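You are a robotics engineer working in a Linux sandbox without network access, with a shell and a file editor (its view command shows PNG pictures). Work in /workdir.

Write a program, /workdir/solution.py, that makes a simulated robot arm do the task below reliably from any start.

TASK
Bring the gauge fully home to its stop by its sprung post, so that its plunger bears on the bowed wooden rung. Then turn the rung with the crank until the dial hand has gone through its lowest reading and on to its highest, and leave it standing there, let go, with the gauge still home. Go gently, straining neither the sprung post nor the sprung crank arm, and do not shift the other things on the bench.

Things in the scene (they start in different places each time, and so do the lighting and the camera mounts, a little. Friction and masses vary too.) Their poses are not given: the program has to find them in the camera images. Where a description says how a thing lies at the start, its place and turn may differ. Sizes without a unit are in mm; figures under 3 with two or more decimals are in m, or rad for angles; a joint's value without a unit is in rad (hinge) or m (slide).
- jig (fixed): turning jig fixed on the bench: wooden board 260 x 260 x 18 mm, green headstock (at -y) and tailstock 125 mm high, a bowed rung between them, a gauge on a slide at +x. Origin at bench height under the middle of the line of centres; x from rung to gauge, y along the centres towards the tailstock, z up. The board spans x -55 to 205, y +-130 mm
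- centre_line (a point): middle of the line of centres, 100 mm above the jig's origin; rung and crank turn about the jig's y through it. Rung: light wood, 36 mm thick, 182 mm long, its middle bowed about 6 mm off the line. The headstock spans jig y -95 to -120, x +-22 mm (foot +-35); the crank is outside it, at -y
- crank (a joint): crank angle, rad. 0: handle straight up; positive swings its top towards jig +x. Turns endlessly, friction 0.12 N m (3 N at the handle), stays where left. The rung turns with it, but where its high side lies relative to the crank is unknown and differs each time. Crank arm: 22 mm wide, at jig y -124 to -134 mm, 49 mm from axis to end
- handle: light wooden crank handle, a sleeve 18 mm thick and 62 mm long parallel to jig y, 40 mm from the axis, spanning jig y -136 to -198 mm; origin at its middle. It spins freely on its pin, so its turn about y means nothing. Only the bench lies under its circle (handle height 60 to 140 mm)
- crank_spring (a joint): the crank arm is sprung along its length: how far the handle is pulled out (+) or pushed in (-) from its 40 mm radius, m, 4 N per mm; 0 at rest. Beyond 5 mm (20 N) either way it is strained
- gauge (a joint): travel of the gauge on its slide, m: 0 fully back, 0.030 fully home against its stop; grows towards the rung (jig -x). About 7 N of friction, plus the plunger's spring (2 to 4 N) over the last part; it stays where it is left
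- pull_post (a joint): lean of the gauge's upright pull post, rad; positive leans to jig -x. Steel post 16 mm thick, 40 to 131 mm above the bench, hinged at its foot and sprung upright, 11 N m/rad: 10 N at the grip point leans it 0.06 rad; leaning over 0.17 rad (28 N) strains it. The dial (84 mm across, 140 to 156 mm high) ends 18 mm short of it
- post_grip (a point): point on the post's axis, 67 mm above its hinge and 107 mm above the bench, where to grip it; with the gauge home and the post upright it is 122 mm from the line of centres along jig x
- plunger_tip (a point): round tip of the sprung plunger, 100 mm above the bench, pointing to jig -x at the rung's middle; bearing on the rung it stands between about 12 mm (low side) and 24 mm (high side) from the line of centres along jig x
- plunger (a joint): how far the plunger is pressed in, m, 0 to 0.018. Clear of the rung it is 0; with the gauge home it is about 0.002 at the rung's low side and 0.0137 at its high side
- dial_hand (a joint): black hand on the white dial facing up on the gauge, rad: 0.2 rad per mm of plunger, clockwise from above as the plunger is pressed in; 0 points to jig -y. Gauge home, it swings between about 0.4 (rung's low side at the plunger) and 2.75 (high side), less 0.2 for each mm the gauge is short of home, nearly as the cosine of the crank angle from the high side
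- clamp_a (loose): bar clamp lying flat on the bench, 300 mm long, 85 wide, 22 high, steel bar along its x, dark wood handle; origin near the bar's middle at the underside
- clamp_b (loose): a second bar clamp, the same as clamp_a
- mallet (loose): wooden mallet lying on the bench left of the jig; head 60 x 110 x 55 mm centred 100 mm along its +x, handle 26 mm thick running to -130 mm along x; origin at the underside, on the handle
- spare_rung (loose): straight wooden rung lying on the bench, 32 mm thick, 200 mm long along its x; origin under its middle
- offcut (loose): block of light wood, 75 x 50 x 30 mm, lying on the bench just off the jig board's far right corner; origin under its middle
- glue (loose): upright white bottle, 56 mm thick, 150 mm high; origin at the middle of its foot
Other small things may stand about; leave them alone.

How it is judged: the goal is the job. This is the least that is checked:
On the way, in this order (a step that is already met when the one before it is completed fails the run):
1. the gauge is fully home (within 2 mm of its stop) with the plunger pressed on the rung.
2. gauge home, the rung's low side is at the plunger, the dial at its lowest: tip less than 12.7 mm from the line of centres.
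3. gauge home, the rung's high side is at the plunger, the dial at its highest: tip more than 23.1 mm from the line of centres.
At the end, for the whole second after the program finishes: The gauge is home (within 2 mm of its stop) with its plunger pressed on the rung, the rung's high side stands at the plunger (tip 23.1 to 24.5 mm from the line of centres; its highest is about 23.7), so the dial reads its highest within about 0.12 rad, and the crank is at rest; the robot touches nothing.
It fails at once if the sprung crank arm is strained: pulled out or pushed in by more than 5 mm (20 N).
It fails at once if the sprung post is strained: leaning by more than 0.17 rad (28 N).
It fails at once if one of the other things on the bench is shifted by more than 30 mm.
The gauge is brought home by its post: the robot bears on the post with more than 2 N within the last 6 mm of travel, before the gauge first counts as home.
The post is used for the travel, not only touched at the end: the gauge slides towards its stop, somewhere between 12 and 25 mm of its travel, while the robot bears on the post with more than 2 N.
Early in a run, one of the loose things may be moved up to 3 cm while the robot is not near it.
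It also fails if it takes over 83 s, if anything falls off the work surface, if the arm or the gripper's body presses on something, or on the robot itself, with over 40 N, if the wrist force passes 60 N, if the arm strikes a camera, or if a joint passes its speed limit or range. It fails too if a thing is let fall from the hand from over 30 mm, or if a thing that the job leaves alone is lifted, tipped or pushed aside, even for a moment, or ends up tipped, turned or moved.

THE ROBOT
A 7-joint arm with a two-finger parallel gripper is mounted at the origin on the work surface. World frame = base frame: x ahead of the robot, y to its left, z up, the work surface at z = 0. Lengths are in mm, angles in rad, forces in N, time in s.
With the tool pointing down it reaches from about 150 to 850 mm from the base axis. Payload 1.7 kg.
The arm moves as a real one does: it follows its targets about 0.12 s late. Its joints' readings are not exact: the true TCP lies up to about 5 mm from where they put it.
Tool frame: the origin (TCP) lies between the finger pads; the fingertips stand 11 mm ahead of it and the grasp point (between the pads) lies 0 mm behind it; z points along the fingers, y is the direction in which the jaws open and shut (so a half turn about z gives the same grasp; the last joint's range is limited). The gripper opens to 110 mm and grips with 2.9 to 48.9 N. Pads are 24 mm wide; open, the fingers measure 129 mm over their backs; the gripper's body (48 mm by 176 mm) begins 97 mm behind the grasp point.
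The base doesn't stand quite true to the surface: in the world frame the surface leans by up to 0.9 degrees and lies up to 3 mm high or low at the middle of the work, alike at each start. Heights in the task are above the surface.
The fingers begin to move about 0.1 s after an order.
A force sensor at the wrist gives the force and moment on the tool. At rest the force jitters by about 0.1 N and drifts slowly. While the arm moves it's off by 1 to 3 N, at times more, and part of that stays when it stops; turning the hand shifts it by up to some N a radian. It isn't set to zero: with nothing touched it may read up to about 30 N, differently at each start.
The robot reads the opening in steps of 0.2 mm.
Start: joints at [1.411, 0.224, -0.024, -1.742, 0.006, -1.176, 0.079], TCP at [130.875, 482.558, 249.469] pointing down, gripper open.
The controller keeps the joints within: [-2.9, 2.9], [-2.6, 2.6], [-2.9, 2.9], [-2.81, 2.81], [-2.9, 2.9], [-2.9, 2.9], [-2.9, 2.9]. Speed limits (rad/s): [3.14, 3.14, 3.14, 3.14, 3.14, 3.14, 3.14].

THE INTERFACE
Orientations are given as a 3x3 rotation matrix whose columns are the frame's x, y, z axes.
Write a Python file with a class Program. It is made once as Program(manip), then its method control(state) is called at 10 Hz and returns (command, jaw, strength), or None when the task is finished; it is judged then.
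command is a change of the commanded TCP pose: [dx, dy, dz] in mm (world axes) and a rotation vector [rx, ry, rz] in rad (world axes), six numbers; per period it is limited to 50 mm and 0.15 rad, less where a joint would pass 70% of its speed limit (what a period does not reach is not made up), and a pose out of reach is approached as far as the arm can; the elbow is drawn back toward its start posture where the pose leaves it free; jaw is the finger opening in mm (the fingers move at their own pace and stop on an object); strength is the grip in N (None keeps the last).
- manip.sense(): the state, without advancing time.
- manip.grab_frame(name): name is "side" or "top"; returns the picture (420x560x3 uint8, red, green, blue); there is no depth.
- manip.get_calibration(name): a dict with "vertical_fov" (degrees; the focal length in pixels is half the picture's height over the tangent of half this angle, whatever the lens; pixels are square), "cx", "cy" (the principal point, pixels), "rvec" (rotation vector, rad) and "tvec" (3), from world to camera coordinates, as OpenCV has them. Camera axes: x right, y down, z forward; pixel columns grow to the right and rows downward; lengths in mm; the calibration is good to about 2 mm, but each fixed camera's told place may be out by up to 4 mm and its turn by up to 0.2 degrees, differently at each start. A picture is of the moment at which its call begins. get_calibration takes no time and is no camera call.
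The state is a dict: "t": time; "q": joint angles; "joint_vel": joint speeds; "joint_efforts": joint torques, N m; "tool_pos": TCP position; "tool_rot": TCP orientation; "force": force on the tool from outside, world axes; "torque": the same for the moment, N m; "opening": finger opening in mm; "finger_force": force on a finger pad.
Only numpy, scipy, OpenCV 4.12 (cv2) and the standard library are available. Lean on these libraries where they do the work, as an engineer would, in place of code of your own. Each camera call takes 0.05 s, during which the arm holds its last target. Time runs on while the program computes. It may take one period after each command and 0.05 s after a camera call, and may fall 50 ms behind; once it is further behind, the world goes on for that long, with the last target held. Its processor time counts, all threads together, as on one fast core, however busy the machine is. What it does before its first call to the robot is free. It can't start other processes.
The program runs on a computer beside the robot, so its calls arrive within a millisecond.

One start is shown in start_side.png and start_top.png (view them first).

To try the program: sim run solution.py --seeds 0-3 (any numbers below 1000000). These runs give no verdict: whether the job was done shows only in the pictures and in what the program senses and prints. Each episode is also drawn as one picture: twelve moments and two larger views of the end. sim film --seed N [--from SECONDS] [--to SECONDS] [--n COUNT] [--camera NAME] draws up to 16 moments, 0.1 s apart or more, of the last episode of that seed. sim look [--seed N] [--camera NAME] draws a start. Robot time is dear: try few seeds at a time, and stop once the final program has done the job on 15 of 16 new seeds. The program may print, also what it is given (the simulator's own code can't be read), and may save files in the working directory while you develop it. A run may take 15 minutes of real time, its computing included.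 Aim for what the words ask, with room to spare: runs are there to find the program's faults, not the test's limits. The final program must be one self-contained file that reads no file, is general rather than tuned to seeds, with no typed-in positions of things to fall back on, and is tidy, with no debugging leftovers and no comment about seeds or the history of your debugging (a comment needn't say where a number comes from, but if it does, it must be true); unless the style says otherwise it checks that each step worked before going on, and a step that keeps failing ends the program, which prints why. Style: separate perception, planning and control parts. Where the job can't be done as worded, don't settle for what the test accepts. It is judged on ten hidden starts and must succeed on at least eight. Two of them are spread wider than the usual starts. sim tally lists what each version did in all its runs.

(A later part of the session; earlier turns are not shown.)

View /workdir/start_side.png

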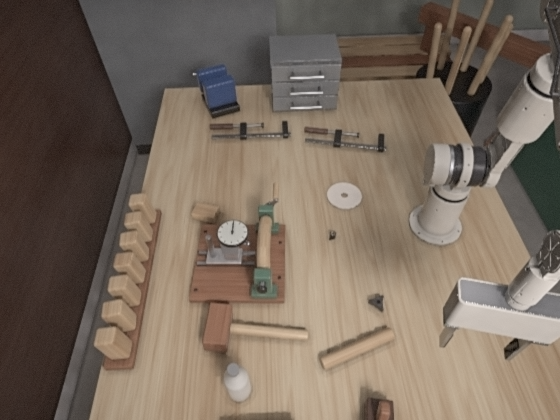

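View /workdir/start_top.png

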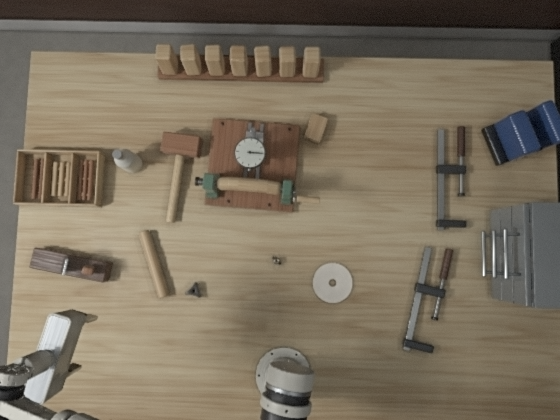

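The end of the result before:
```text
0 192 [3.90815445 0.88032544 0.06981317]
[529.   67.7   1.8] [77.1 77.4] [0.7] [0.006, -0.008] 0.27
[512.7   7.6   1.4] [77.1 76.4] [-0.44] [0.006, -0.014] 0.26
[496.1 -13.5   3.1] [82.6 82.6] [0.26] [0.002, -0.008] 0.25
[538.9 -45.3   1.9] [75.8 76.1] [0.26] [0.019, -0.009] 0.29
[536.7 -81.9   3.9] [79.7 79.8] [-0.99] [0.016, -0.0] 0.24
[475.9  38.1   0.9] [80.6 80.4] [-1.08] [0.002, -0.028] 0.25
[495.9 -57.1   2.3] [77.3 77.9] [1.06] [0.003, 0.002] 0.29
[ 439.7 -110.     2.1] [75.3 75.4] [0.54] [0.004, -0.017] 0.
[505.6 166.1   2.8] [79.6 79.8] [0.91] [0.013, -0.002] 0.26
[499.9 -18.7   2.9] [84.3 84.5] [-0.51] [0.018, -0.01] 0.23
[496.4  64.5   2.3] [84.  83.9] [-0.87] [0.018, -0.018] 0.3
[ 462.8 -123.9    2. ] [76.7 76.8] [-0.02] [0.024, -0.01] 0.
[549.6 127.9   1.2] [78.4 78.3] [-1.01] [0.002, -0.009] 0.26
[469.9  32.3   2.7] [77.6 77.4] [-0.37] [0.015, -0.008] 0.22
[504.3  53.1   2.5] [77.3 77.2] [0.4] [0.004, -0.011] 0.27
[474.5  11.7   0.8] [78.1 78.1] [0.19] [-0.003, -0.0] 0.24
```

```bash
cd /workdir; awk 'length>100{print FILENAME": "FNR}' solution.py; python3 -m pyflakes solution.py 2>&1 | head -3; sed -n '1,35p;100,135p;265,420p' solution.py
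```

```bash
cd /workdir; sim run solution.py --seeds 1000-1007
```

```text
solution.py: 214
"""Bring a dial gauge home by its post, then crank a bowed rung to its high side.

Perception fits the jig to both cameras and reads the dial, planning turns that
into tool poses and a stopping angle, and control moves the arm under force
feedback. Lengths are in mm, angles in rad, forces in N.
"""
import itertools
from dataclasses import dataclass

import cv2
import numpy as np
from scipy.ndimage import gaussian_filter1d, map_coordinates
from scipy.optimize import least_squares
from scipy.signal import find_peaks
from scipy.spatial.transform import Rotation

# The jig, in its own frame.
BOARD_X, BOARD_Y, BOARD_TOP = (-55.0, 205.0), (-130.0, 130.0), 18.0
SCREWS = np.array([[190, 100, 19], [190, -100, 19], [-40, 60, 19], [-40, -60, 19.0]])
STOCK_SPACING = 215.0
STOCK_BOXES = (((-22, 22), (-120, 120), (18, 125)), ((-35, 35), (-120, -90), (18, 30)))
AXIS_Z = 100.0
CRANK_RADIUS, CRANK_ARM_Y = 40.0, -129.0
HANDLE_RADIUS, HANDLE_Y, HANDLE_HALF_LENGTH = 9.0, -167.0, 31.0
POST_RADIUS, POST_HOME_X, POST_GRIP_Z = 8.0, 122.0, 107.0
POST_STIFFNESS = 2.45  # N per mm at the grip point
DIAL_HOME_X, DIAL_FACE_Z, DIAL_FACE_RADIUS, DIAL_HAND_Z = 54.0, 149.0, 39.5, 152.5
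DIAL_LOW, DIAL_HIGH, DIAL_PER_MM = 0.4, 2.75, 0.2  # readings with the gauge home
DIAL_RANGE = DIAL_HIGH - DIAL_LOW

X, Y, Z = np.eye(3)
PERIOD = 0.1


class Failure(Exception):
    """Frame from (x, y, z, yaw, pitch, roll)."""
    return Frame(pose[:3], Rotation.from_euler("ZYX", pose[3:6]).as_matrix())


def stock_pairs(camera, image):
    """Pairs of green patches as far apart as the stocks, for a range of colour casts."""
    red, green, blue = cv2.split(cv2.GaussianBlur(image, (0, 0), 1.0))
    for ratio in (1.08, 0.98, 1.18):
        mask = ((green > ratio * red) & (green > 0.9 * blue) & (green > 20)).astype(np.uint8)
        mask = cv2.morphologyEx(mask, cv2.MORPH_OPEN, np.ones((3, 3), np.uint8))
        _, _, stats, centres = cv2.connectedComponentsWithStats(mask)
        areas = stats[:, cv2.CC_STAT_AREA]
        patches = [camera.back_project(c, AXIS_Z) for c in centres[(areas > 40) & (areas < 500)]]
        for head, tail in itertools.permutations(patches, 2):
            if abs(np.linalg.norm(tail - head) - STOCK_SPACING) < 25:
                yield head, tail


def guess_jig(camera, image):
    """Rough pose and dial position: two green stocks with a white dial beside them."""
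    dials = np.array(list(itertools.product(range(45, 105, 2), range(-14, 15, 2), [DIAL_FACE_Z])))
    best_score, best = 0.12, None
    for head, tail in stock_pairs(camera, image):
        line = tail - head
        pose = np.array([*(head + tail)[:2] / 2, 0, np.arctan2(-line[0], line[1]), 0, 0])
        jig = jig_frame(pose)
        inner, outer = (
            sample(image[..., 2], camera.project(jig, dials[:, None] + radius * circle(24)))
            for radius in (DIAL_FACE_RADIUS - 6.5, DIAL_FACE_RADIUS + 6.5))
        scores = ((inner - outer) / (inner + outer + 1)).mean(1)
        if scores.max() > best_score + 0.03:
            dial = dials[scores.argmax()]
            pose[:3] = jig.to_world(dial[1] * Y)
            best_score, best = scores.max(), np.append(pose, dial[0])
    if best is None:
        raise Failure("the jig's green stocks and dial are not in view")
    across = np.cross(Y, view) / np.hypot(view[0], view[2])
    length = np.outer(np.linspace(-27, 25, 14), Y)
    sides = sum(edge(length + sign * HANDLE_RADIUS * across, np.outer([-3, 0, 3], across))
                for sign in (-1, 1))
    end_y = -HANDLE_HALF_LENGTH - 0.9 * HANDLE_RADIUS * abs(view[1]) / np.hypot(view[0], view[2])
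    end = edge(np.outer(np.linspace(-4, 4, 5), across) + end_y * Y, np.outer([-5, 0, 5], Y))

    bench = np.median(sample(colour, camera.project(jig, handles - 13 * Y)), 0)
    beyond = sample(colour, camera.project(jig, 60 * spokes + [0, CRANK_ARM_Y - 5, AXIS_Z]))
    pixels = camera.project(jig, np.stack([radius * spokes + [0, CRANK_ARM_Y + dy, AXIS_Z]
                                           for radius in (34, 40, 45) for dy in (-2, 2)], 1))
    metal = sample(colour, pixels)
    contrast = np.minimum(np.linalg.norm(metal - bench, axis=2),
                          np.linalg.norm(metal - beyond[:, None], axis=2))
    arm = np.clip(np.log((contrast + 0.02) / 0.17), -1, 1) * (sample(clear, pixels) > 0.99)
    return sides + 0.5 * end + 1.5 * arm.mean(1)


def hand_angle(camera, image, jig, dial_x):
    """The dial's reading, or None if the face is hidden or the hand is unclear."""
    angles = np.radians(np.arange(-90, 270, 2.0))
    rays = np.stack([-np.sin(angles), -np.cos(angles), np.zeros_like(angles)], -1)
    points = rays[:, None] * np.linspace(14, 30, 9)[:, None] + [dial_x, 0, DIAL_HAND_Z]
    level = sample(image[..., 1], camera.project(jig, points))
    dark = gaussian_filter1d(1 - np.median(level, 1) / (np.median(level) + 1e-3), 1.5, mode="wrap")
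    peak = dark.argmax()
    near = np.abs(angles - angles[peak]) < 0.4
    if dark[peak] < 0.2 or np.abs(dark[~near]).max() > 0.6 * dark[peak]:
        return None
    return float(np.average(angles, weights=near * np.maximum(dark - dark[peak] / 2, 0)))


def hub_place(camera, image, jig):
    """Jig x of the dark hub in the white face, or None if the dial is hidden."""
    def ring_level(places, height, radius):
        rings = np.outer(places, X)[:, None] + height * Z + radius * circle(48)
        return sample(image[..., 2], camera.project(jig, rings)).mean(1)

    places = DIAL_HOME_X + np.arange(-6.0, 36.0)
    contrast = (ring_level(places, DIAL_FACE_Z, DIAL_FACE_RADIUS - 3)
                - ring_level(places, DIAL_FACE_Z, DIAL_FACE_RADIUS + 3))
    places = places[contrast.argmax()] + np.arange(-4.0, 4.0, 0.1)
    level = sum(ring_level(places, DIAL_HAND_Z, radius) for radius in (1.5, 3.0, 4.0))
    place = places[level.argmin()]
    return None if hand_angle(camera, image, jig, place) is None else place


class Perception:
    """What the two cameras tell about the jig, the gauge and the crank."""

    def __init__(self, manip):
        self.cameras = [Camera(manip, "top"), Camera(manip, "side")]
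        self.readers = list(self.cameras)
        self.jig, self.dial_x = None, None

    @property
    def gauge_short(self):
        """How far the gauge was from its stop when last seen."""
        return self.dial_x - DIAL_HOME_X

    def survey(self):
        """Locate the jig and the gauge; return the likely crank angles, highest handle first.

        From above, a raised and a lowered handle look alike. A grasp aimed too high
        closes harmlessly on air, so in doubt that one is tried first.
        """
        images = [camera.picture(4) for camera in self.cameras]
        self.jig, self.dial_x = fit_jig(self.cameras, images, guess_jig(self.cameras[0], images[0]))
        angles = np.radians(np.arange(-190, 190.0))
        score = gaussian_filter1d(sum(crank_evidence(camera, image, self.jig, angles)
                                      for camera, image in zip(self.cameras, images)), 2)
        peaks, _ = find_peaks(score, height=max(1.5, score.max() - 1.5), distance=35)
        if not len(peaks):
            raise Failure("the crank handle is not in view")
        return sorted(angles[peaks], key=np.cos, reverse=True)

    def find_gauge(self):
        """Locate the dial along the slide again, in whichever cameras have a clear view."""
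        found = [hub_place(camera, camera.picture(2), self.jig) for camera in self.cameras]
        found = [place for place in found if place is not None]
        if not found:
            raise Failure("the dial is hidden from both cameras")
        self.dial_x = float(np.mean(found))

    def read_dial(self):
        """The dial's reading or None; a camera whose view is blocked gives way to the other."""
        for _ in self.cameras:
            camera = self.readers[0]
            reading = hand_angle(camera, camera.picture(), self.jig, self.dial_x)
            if reading is not None:
                return reading
            self.readers.reverse()
        return None


# ------------------------------------------------------------------ planning

TRAVEL_Z = 205.0     # the fingertips clear the dial, the tallest thing on the way
CREEP_HEIGHT = 42.0  # the last of the way down to a grasp is taken slowly
POST_SETBACK = 2.0   # keeps the pads a little further from the dial
HANDLE_OFFSET = np.array([0, -3.0, -2.0])  # away from the crank arm, and deep in the jaws


def tool_rotation(jig, jaw_axis, pointing):
    return jig.rot @ np.column_stack([np.cross(jaw_axis, pointing), jaw_axis, pointing])


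def post_grasp(jig, gauge_short):
    """Jaws across the slide, the fingers leaning away from the dial as far as reach allows."""
    point = jig.to_world([POST_HOME_X + gauge_short + POST_SETBACK, 0, POST_GRIP_Z])
    tilt = np.interp(np.hypot(*point[:2]), [700, 790], [0.2, 0.0])
    return Frame(point, tool_rotation(jig, -Y, -np.cos(tilt) * Z - np.sin(tilt) * X))


def handle_grasp(jig, crank_angle):
    """Straight down with the jaws across the sleeve, which spins, so the hand never turns."""
    point = CRANK_RADIUS * spoke(crank_angle) + [0, HANDLE_Y, AXIS_Z] + HANDLE_OFFSET
    return Frame(jig.to_world(point), tool_rotation(jig, -X, -Z))


def above(pose, height=TRAVEL_Z):
    return Frame([*pose.origin[:2], height], pose.rot)


class Runout:
    """The dial's readings against the crank's angle, and the cosine fitted to them."""

    def __init__(self):
        self.angles, self.readings = [], []
        self.phase = None

    def add(self, angle, reading):
        self.angles.append(angle)
        self.readings.append(reading)
        if np.ptp(self.angles) < 2.5:
            return
        angles, readings = np.array(self.angles), np.array(self.readings)
        basis = np.column_stack([np.ones_like(angles), np.cos(angles), np.sin(angles)])
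        terms = np.linalg.lstsq(basis, readings, rcond=None)[0]
        misses = np.abs(basis @ terms - readings)
        good = misses <= max(0.15, 3 * np.median(misses))
        _, c, s = np.linalg.lstsq(basis[good], readings[good], rcond=None)[0]
        self.phase = np.arctan2(s, c) if np.hypot(c, s) > DIAL_RANGE / 4 else None

    def stop_angle(self):
        """The high side that follows the first low side turned through, once that is behind."""
        if self.phase is None:
            return None
        first = self.angles[0] + 0.3
        low = first + (self.phase + np.pi - first) % (2 * np.pi)
        return low + np.pi if self.angles[-1] > low + 1.0 else None

    def is_highest(self, reading):
        """Whether a reading tops those seen and lies the dial's full range above the lowest."""
        lowest, highest = self.extremes()
        return reading > max(highest - 0.08, lowest + DIAL_RANGE - 0.15)
```

```text
seed 1000: ran (46.25 s)
  peaks (forces smoothed over 0.04 s; joint_speed as a share of its limit): {'wrist_N': 18.67, 'joint_speed': 0.28}
  printed:
    Done: the dial went down to 0.37 rad and stands at 2.76 rad; gauge 0.0 mm from its stop.
seed 1001: ran (49.51 s, 0.06 s of it while the program computed)
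  peaks (forces smoothed over 0.04 s; joint_speed as a share of its limit): {'wrist_N': 18.44, 'joint_speed': 0.24}
  printed:
    Done: the dial went down to 0.41 rad and stands at 2.75 rad; gauge 0.1 mm from its stop.
seed 1002: ran (46.59 s, 0.09 s of it while the program computed)
  peaks (forces smoothed over 0.04 s; joint_speed as a share of its limit): {'wrist_N': 18.55, 'joint_speed': 0.26}
  printed:
    Done: the dial went down to 0.36 rad and stands at 2.76 rad; gauge 0.1 mm from its stop.
seed 1003: ran (43.39 s, 0.14 s of it while the program computed)
  peaks (forces smoothed over 0.04 s; joint_speed as a share of its limit): {'wrist_N': 18.11, 'joint_speed': 0.27}
  printed:
    Done: the dial went down to 0.37 rad and stands at 2.75 rad; gauge 0.1 mm from its stop.
seed 1004: ran (44.35 s)
  peaks (forces smoothed over 0.04 s; joint_speed as a share of its limit): {'wrist_N': 18.44, 'joint_speed': 0.26}
  printed:
    Done: the dial went down to 0.39 rad and stands at 2.74 rad; gauge 0.1 mm from its stop.
seed 1005: ran (41.63 s, 0.07 s of it while the program computed)
  peaks (forces smoothed over 0.04 s; joint_speed as a share of its limit): {'wrist_N': 18.61, 'joint_speed': 0.27}
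  printed:
    Done: the dial went down to 0.38 rad and stands at 2.77 rad; gauge 0.0 mm from its stop.
seed 1006: ran (45.07 s, 0.07 s of it while the program computed)
  peaks (forces smoothed over 0.04 s; joint_speed as a share of its limit): {'wrist_N': 18.3, 'joint_speed': 0.27}
  printed:
    Done: the dial went down to 0.37 rad and stands at 2.76 rad; gauge 0.0 mm from its stop.
seed 1007: ran (42.3 s)
  peaks (forces smoothed over 0.04 s; joint_speed as a share of its limit): {'wrist_N': 18.18, 'joint_speed': 0.3}
  printed:
    Done: the dial went down to 0.39 rad and stands at 2.75 rad; gauge 0.1 mm from its stop.
seed 1000 drawn, picture: /workdir/pics/film_32_1000.png
seed 1001 drawn, picture: /workdir/pics/film_32_1001.png
seed 1002 drawn, picture: /workdir/pics/film_32_1002.png
seed 1003 drawn, picture: /workdir/pics/film_32_1003.png
seed 1004 drawn, picture: /workdir/pics/film_32_1004.png
seed 1005 drawn, picture: /workdir/pics/film_32_1005.png
seed 1006 drawn, picture: /workdir/pics/film_32_1006.png
seed 1007 drawn, picture: /workdir/pics/film_32_1007.png
8 run
```

```bash
cd /workdir; sim run solution.py --seeds 1008-1015; python3 -c "
import cv2,glob
fs=sorted(glob.glob('pics/film_*_10??.png'));print(len(fs))
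r=[]
for f in fs:
    im=cv2.imread(f);r.append(cv2.hconcat([im[0:225,0:300],im[450:675,900:1200]]))
cv2.imwrite('z2.png',cv2.vconcat([cv2.hconcat(r[i:i+3]) if i<15 else cv2.hconcat([r[15],r[15]*0,r[15]*0]) for i in range(0,16,3)]))
r=[cv2.resize(cv2.imread(f)[675+120:675+400,600+130:600+410],None,fx=1.6,fy=1.6,interpolation=cv2.INTER_CUBIC) for f in fs]
cv2.imwrite('z.png',cv2.vconcat([cv2.hconcat(r[i:i+4]) for i in range(0,16,4)]))"; sim tally
```

View /workdir/z.png

View /workdir/z2.png

```text
seed 1008: ran (42.38 s, 0.13 s of it while the program computed)
  peaks (forces smoothed over 0.04 s; joint_speed as a share of its limit): {'wrist_N': 18.34, 'joint_speed': 0.26}
  printed:
    Done: the dial went down to 0.39 rad and stands at 2.77 rad; gauge 0.0 mm from its stop.
seed 1009: ran (42.94 s, 0.09 s of it while the program computed)
  peaks (forces smoothed over 0.04 s; joint_speed as a share of its limit): {'wrist_N': 18.41, 'joint_speed': 0.28}
  printed:
    Done: the dial went down to 0.36 rad and stands at 2.74 rad; gauge 0.1 mm from its stop.
seed 1010: ran (43.11 s, 0.11 s of it while the program computed)
  peaks (forces smoothed over 0.04 s; joint_speed as a share of its limit): {'wrist_N': 18.24, 'joint_speed': 0.26}
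  printed:
    Done: the dial went down to 0.38 rad and stands at 2.75 rad; gauge 0.0 mm from its stop.
seed 1011: ran (47.56 s, 0.06 s of it while the program computed)
  peaks (forces smoothed over 0.04 s; joint_speed as a share of its limit): {'wrist_N': 18.33, 'joint_speed': 0.29}
  printed:
    Done: the dial went down to 0.35 rad and stands at 2.76 rad; gauge 0.1 mm from its stop.
seed 1012: ran (43.65 s, 0.05 s of it while the program computed)
  peaks (forces smoothed over 0.04 s; joint_speed as a share of its limit): {'wrist_N': 18.34, 'joint_speed': 0.28}
  printed:
    Done: the dial went down to 0.35 rad and stands at 2.77 rad; gauge 0.1 mm from its stop.
seed 1013: ran (45.05 s)
  peaks (forces smoothed over 0.04 s; joint_speed as a share of its limit): {'wrist_N': 18.18, 'joint_speed': 0.26}
  printed:
    Done: the dial went down to 0.37 rad and stands at 2.75 rad; gauge 0.1 mm from its stop.
seed 1014: ran (45.83 s, 0.13 s of it while the program computed)
  peaks (forces smoothed over 0.04 s; joint_speed as a share of its limit): {'wrist_N': 18.36, 'joint_speed': 0.27}
  printed:
    Done: the dial went down to 0.37 rad and stands at 2.75 rad; gauge 0.1 mm from its stop.
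seed 1015: ran (50.08 s, 0.08 s of it while the program computed)
  peaks (forces smoothed over 0.04 s; joint_speed as a share of its limit): {'wrist_N': 18.43, 'joint_speed': 0.27}
  printed:
    Done: the dial went down to 0.39 rad and stands at 2.74 rad; gauge 0.1 mm from its stop.
seed 1008 drawn, picture: /workdir/pics/film_40_1008.png
seed 1009 drawn, picture: /workdir/pics/film_40_1009.png
seed 1010 drawn, picture: /workdir/pics/film_40_1010.png
seed 1011 drawn, picture: /workdir/pics/film_40_1011.png
seed 1012 drawn, picture: /workdir/pics/film_40_1012.png
seed 1013 drawn, picture: /workdir/pics/film_40_1013.png
seed 1014 drawn, picture: /workdir/pics/film_40_1014.png
seed 1015 drawn, picture: /workdir/pics/film_40_1015.png
8 run
16
version 1, cap.py: 2 runs, on seeds 0-1; peak wrist force 0 N, highest fall 0 mm, largest shift of a thing to be left alone 0 mm
version 2, cap.py: 14 runs, on seeds 2-15; peak wrist force 0 N, highest fall 0 mm, largest shift of a thing to be left alone 0 mm
version 3, dev.py: 1 runs, on seeds 0; peak wrist force 18 N, highest fall 0 mm, largest shift of a thing to be left alone 0 mm
version 4, dev.py: 4 runs, on seeds 1,7-8,12; peak wrist force 19 N, highest fall 0 mm, largest shift of a thing to be left alone 0 mm
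version 5, fault.py: 3 runs, on seeds 1,5-6; peak wrist force 19 N, highest fall 0 mm, largest shift of a thing to be left alone 0 mm
version 6, solution.py as it stands: 16 runs, on seeds 1000-1015; peak wrist force 19 N, highest fall 0 mm, largest shift of a thing to be left alone 0 mm
```

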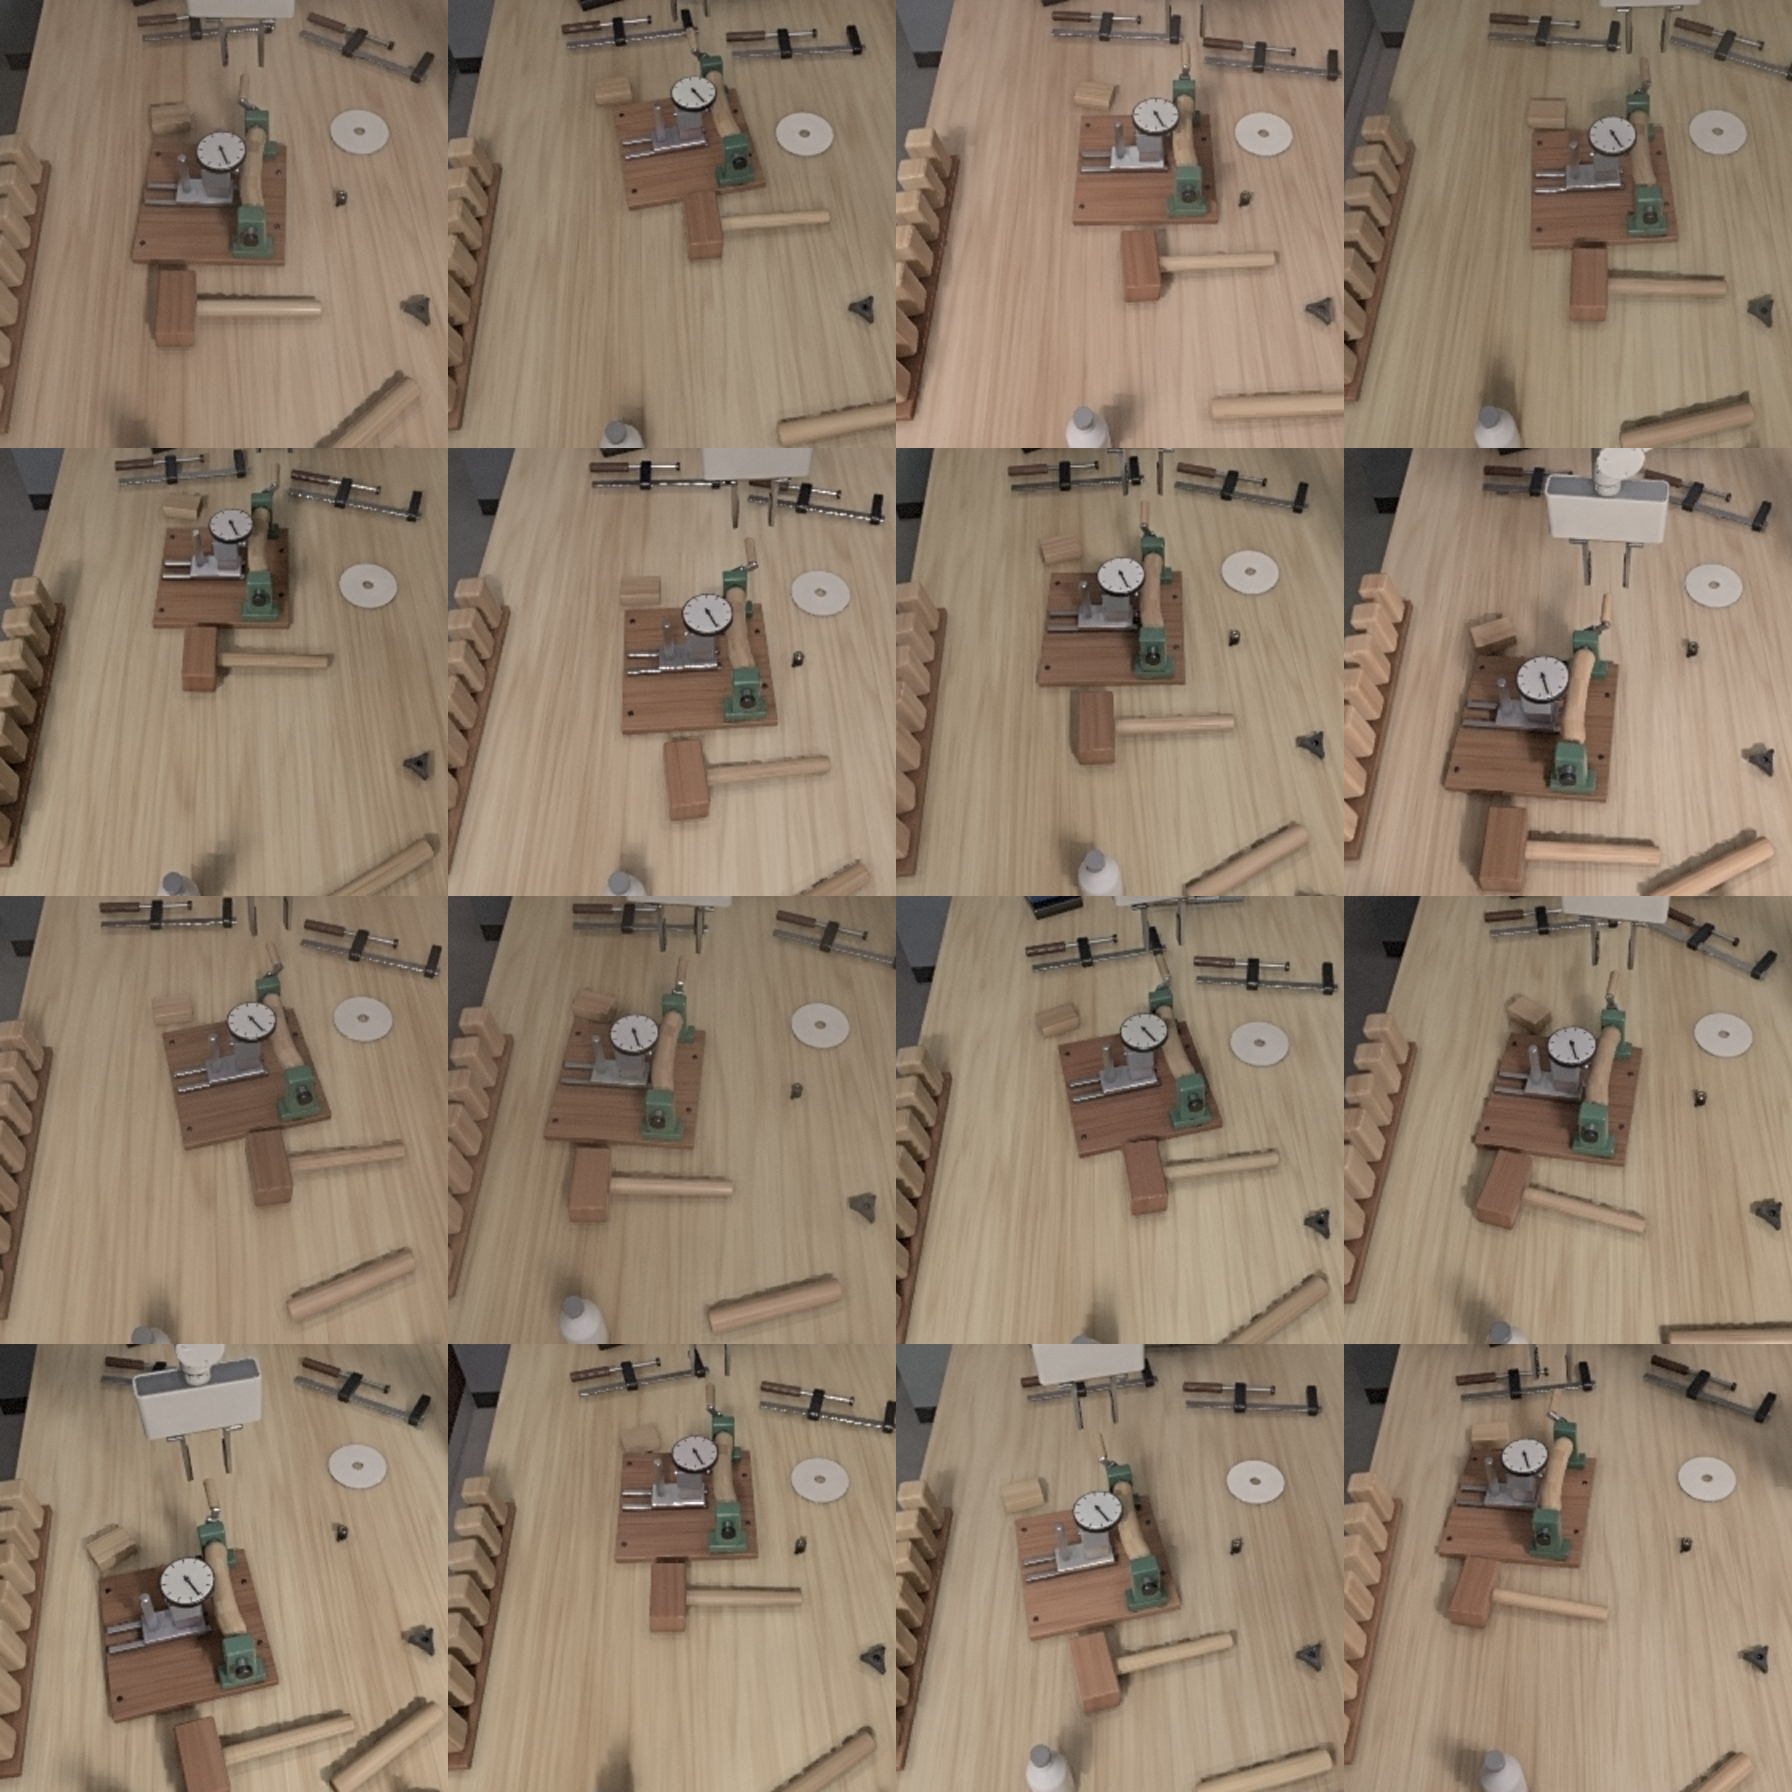

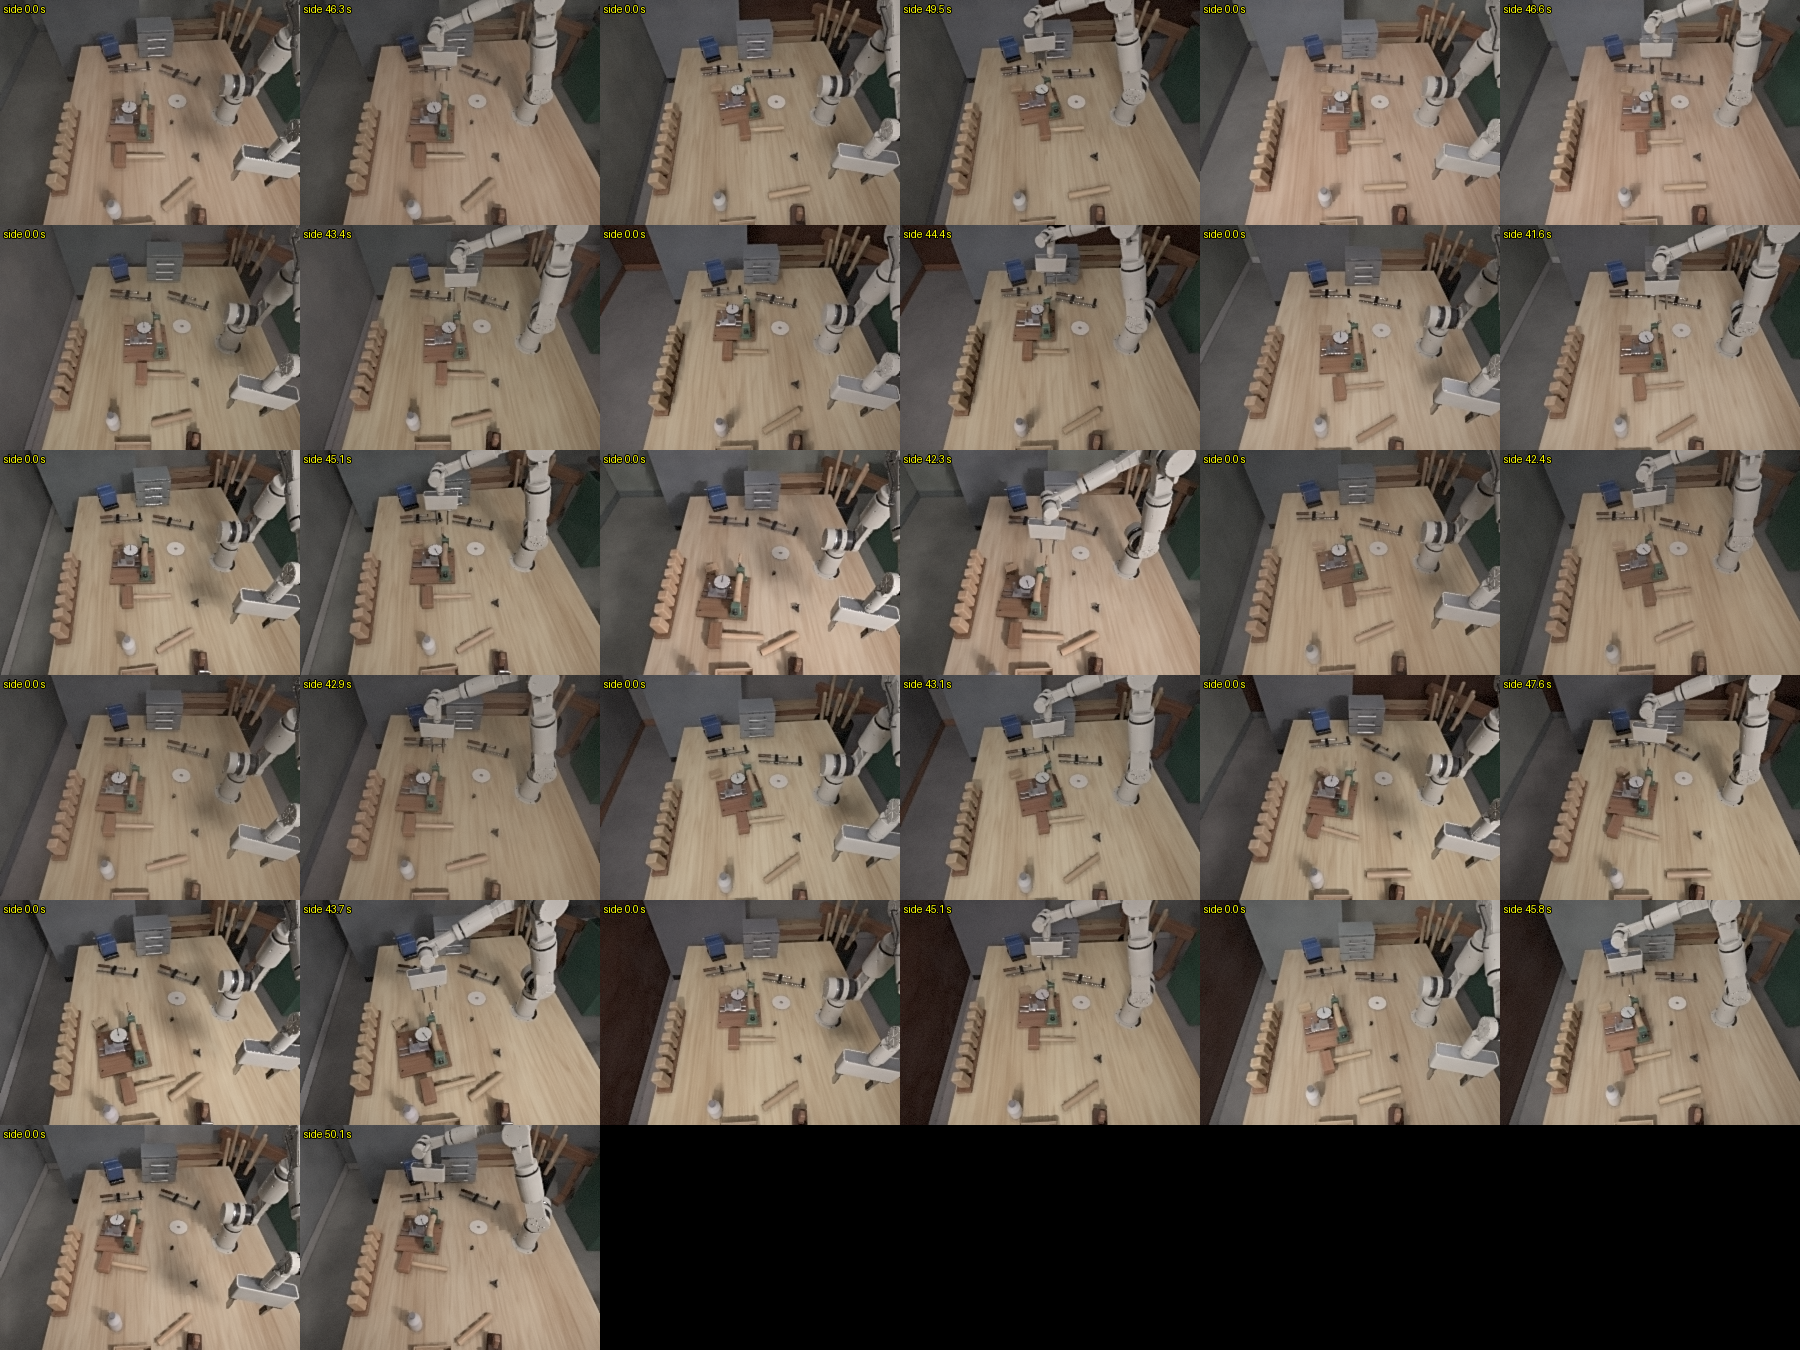

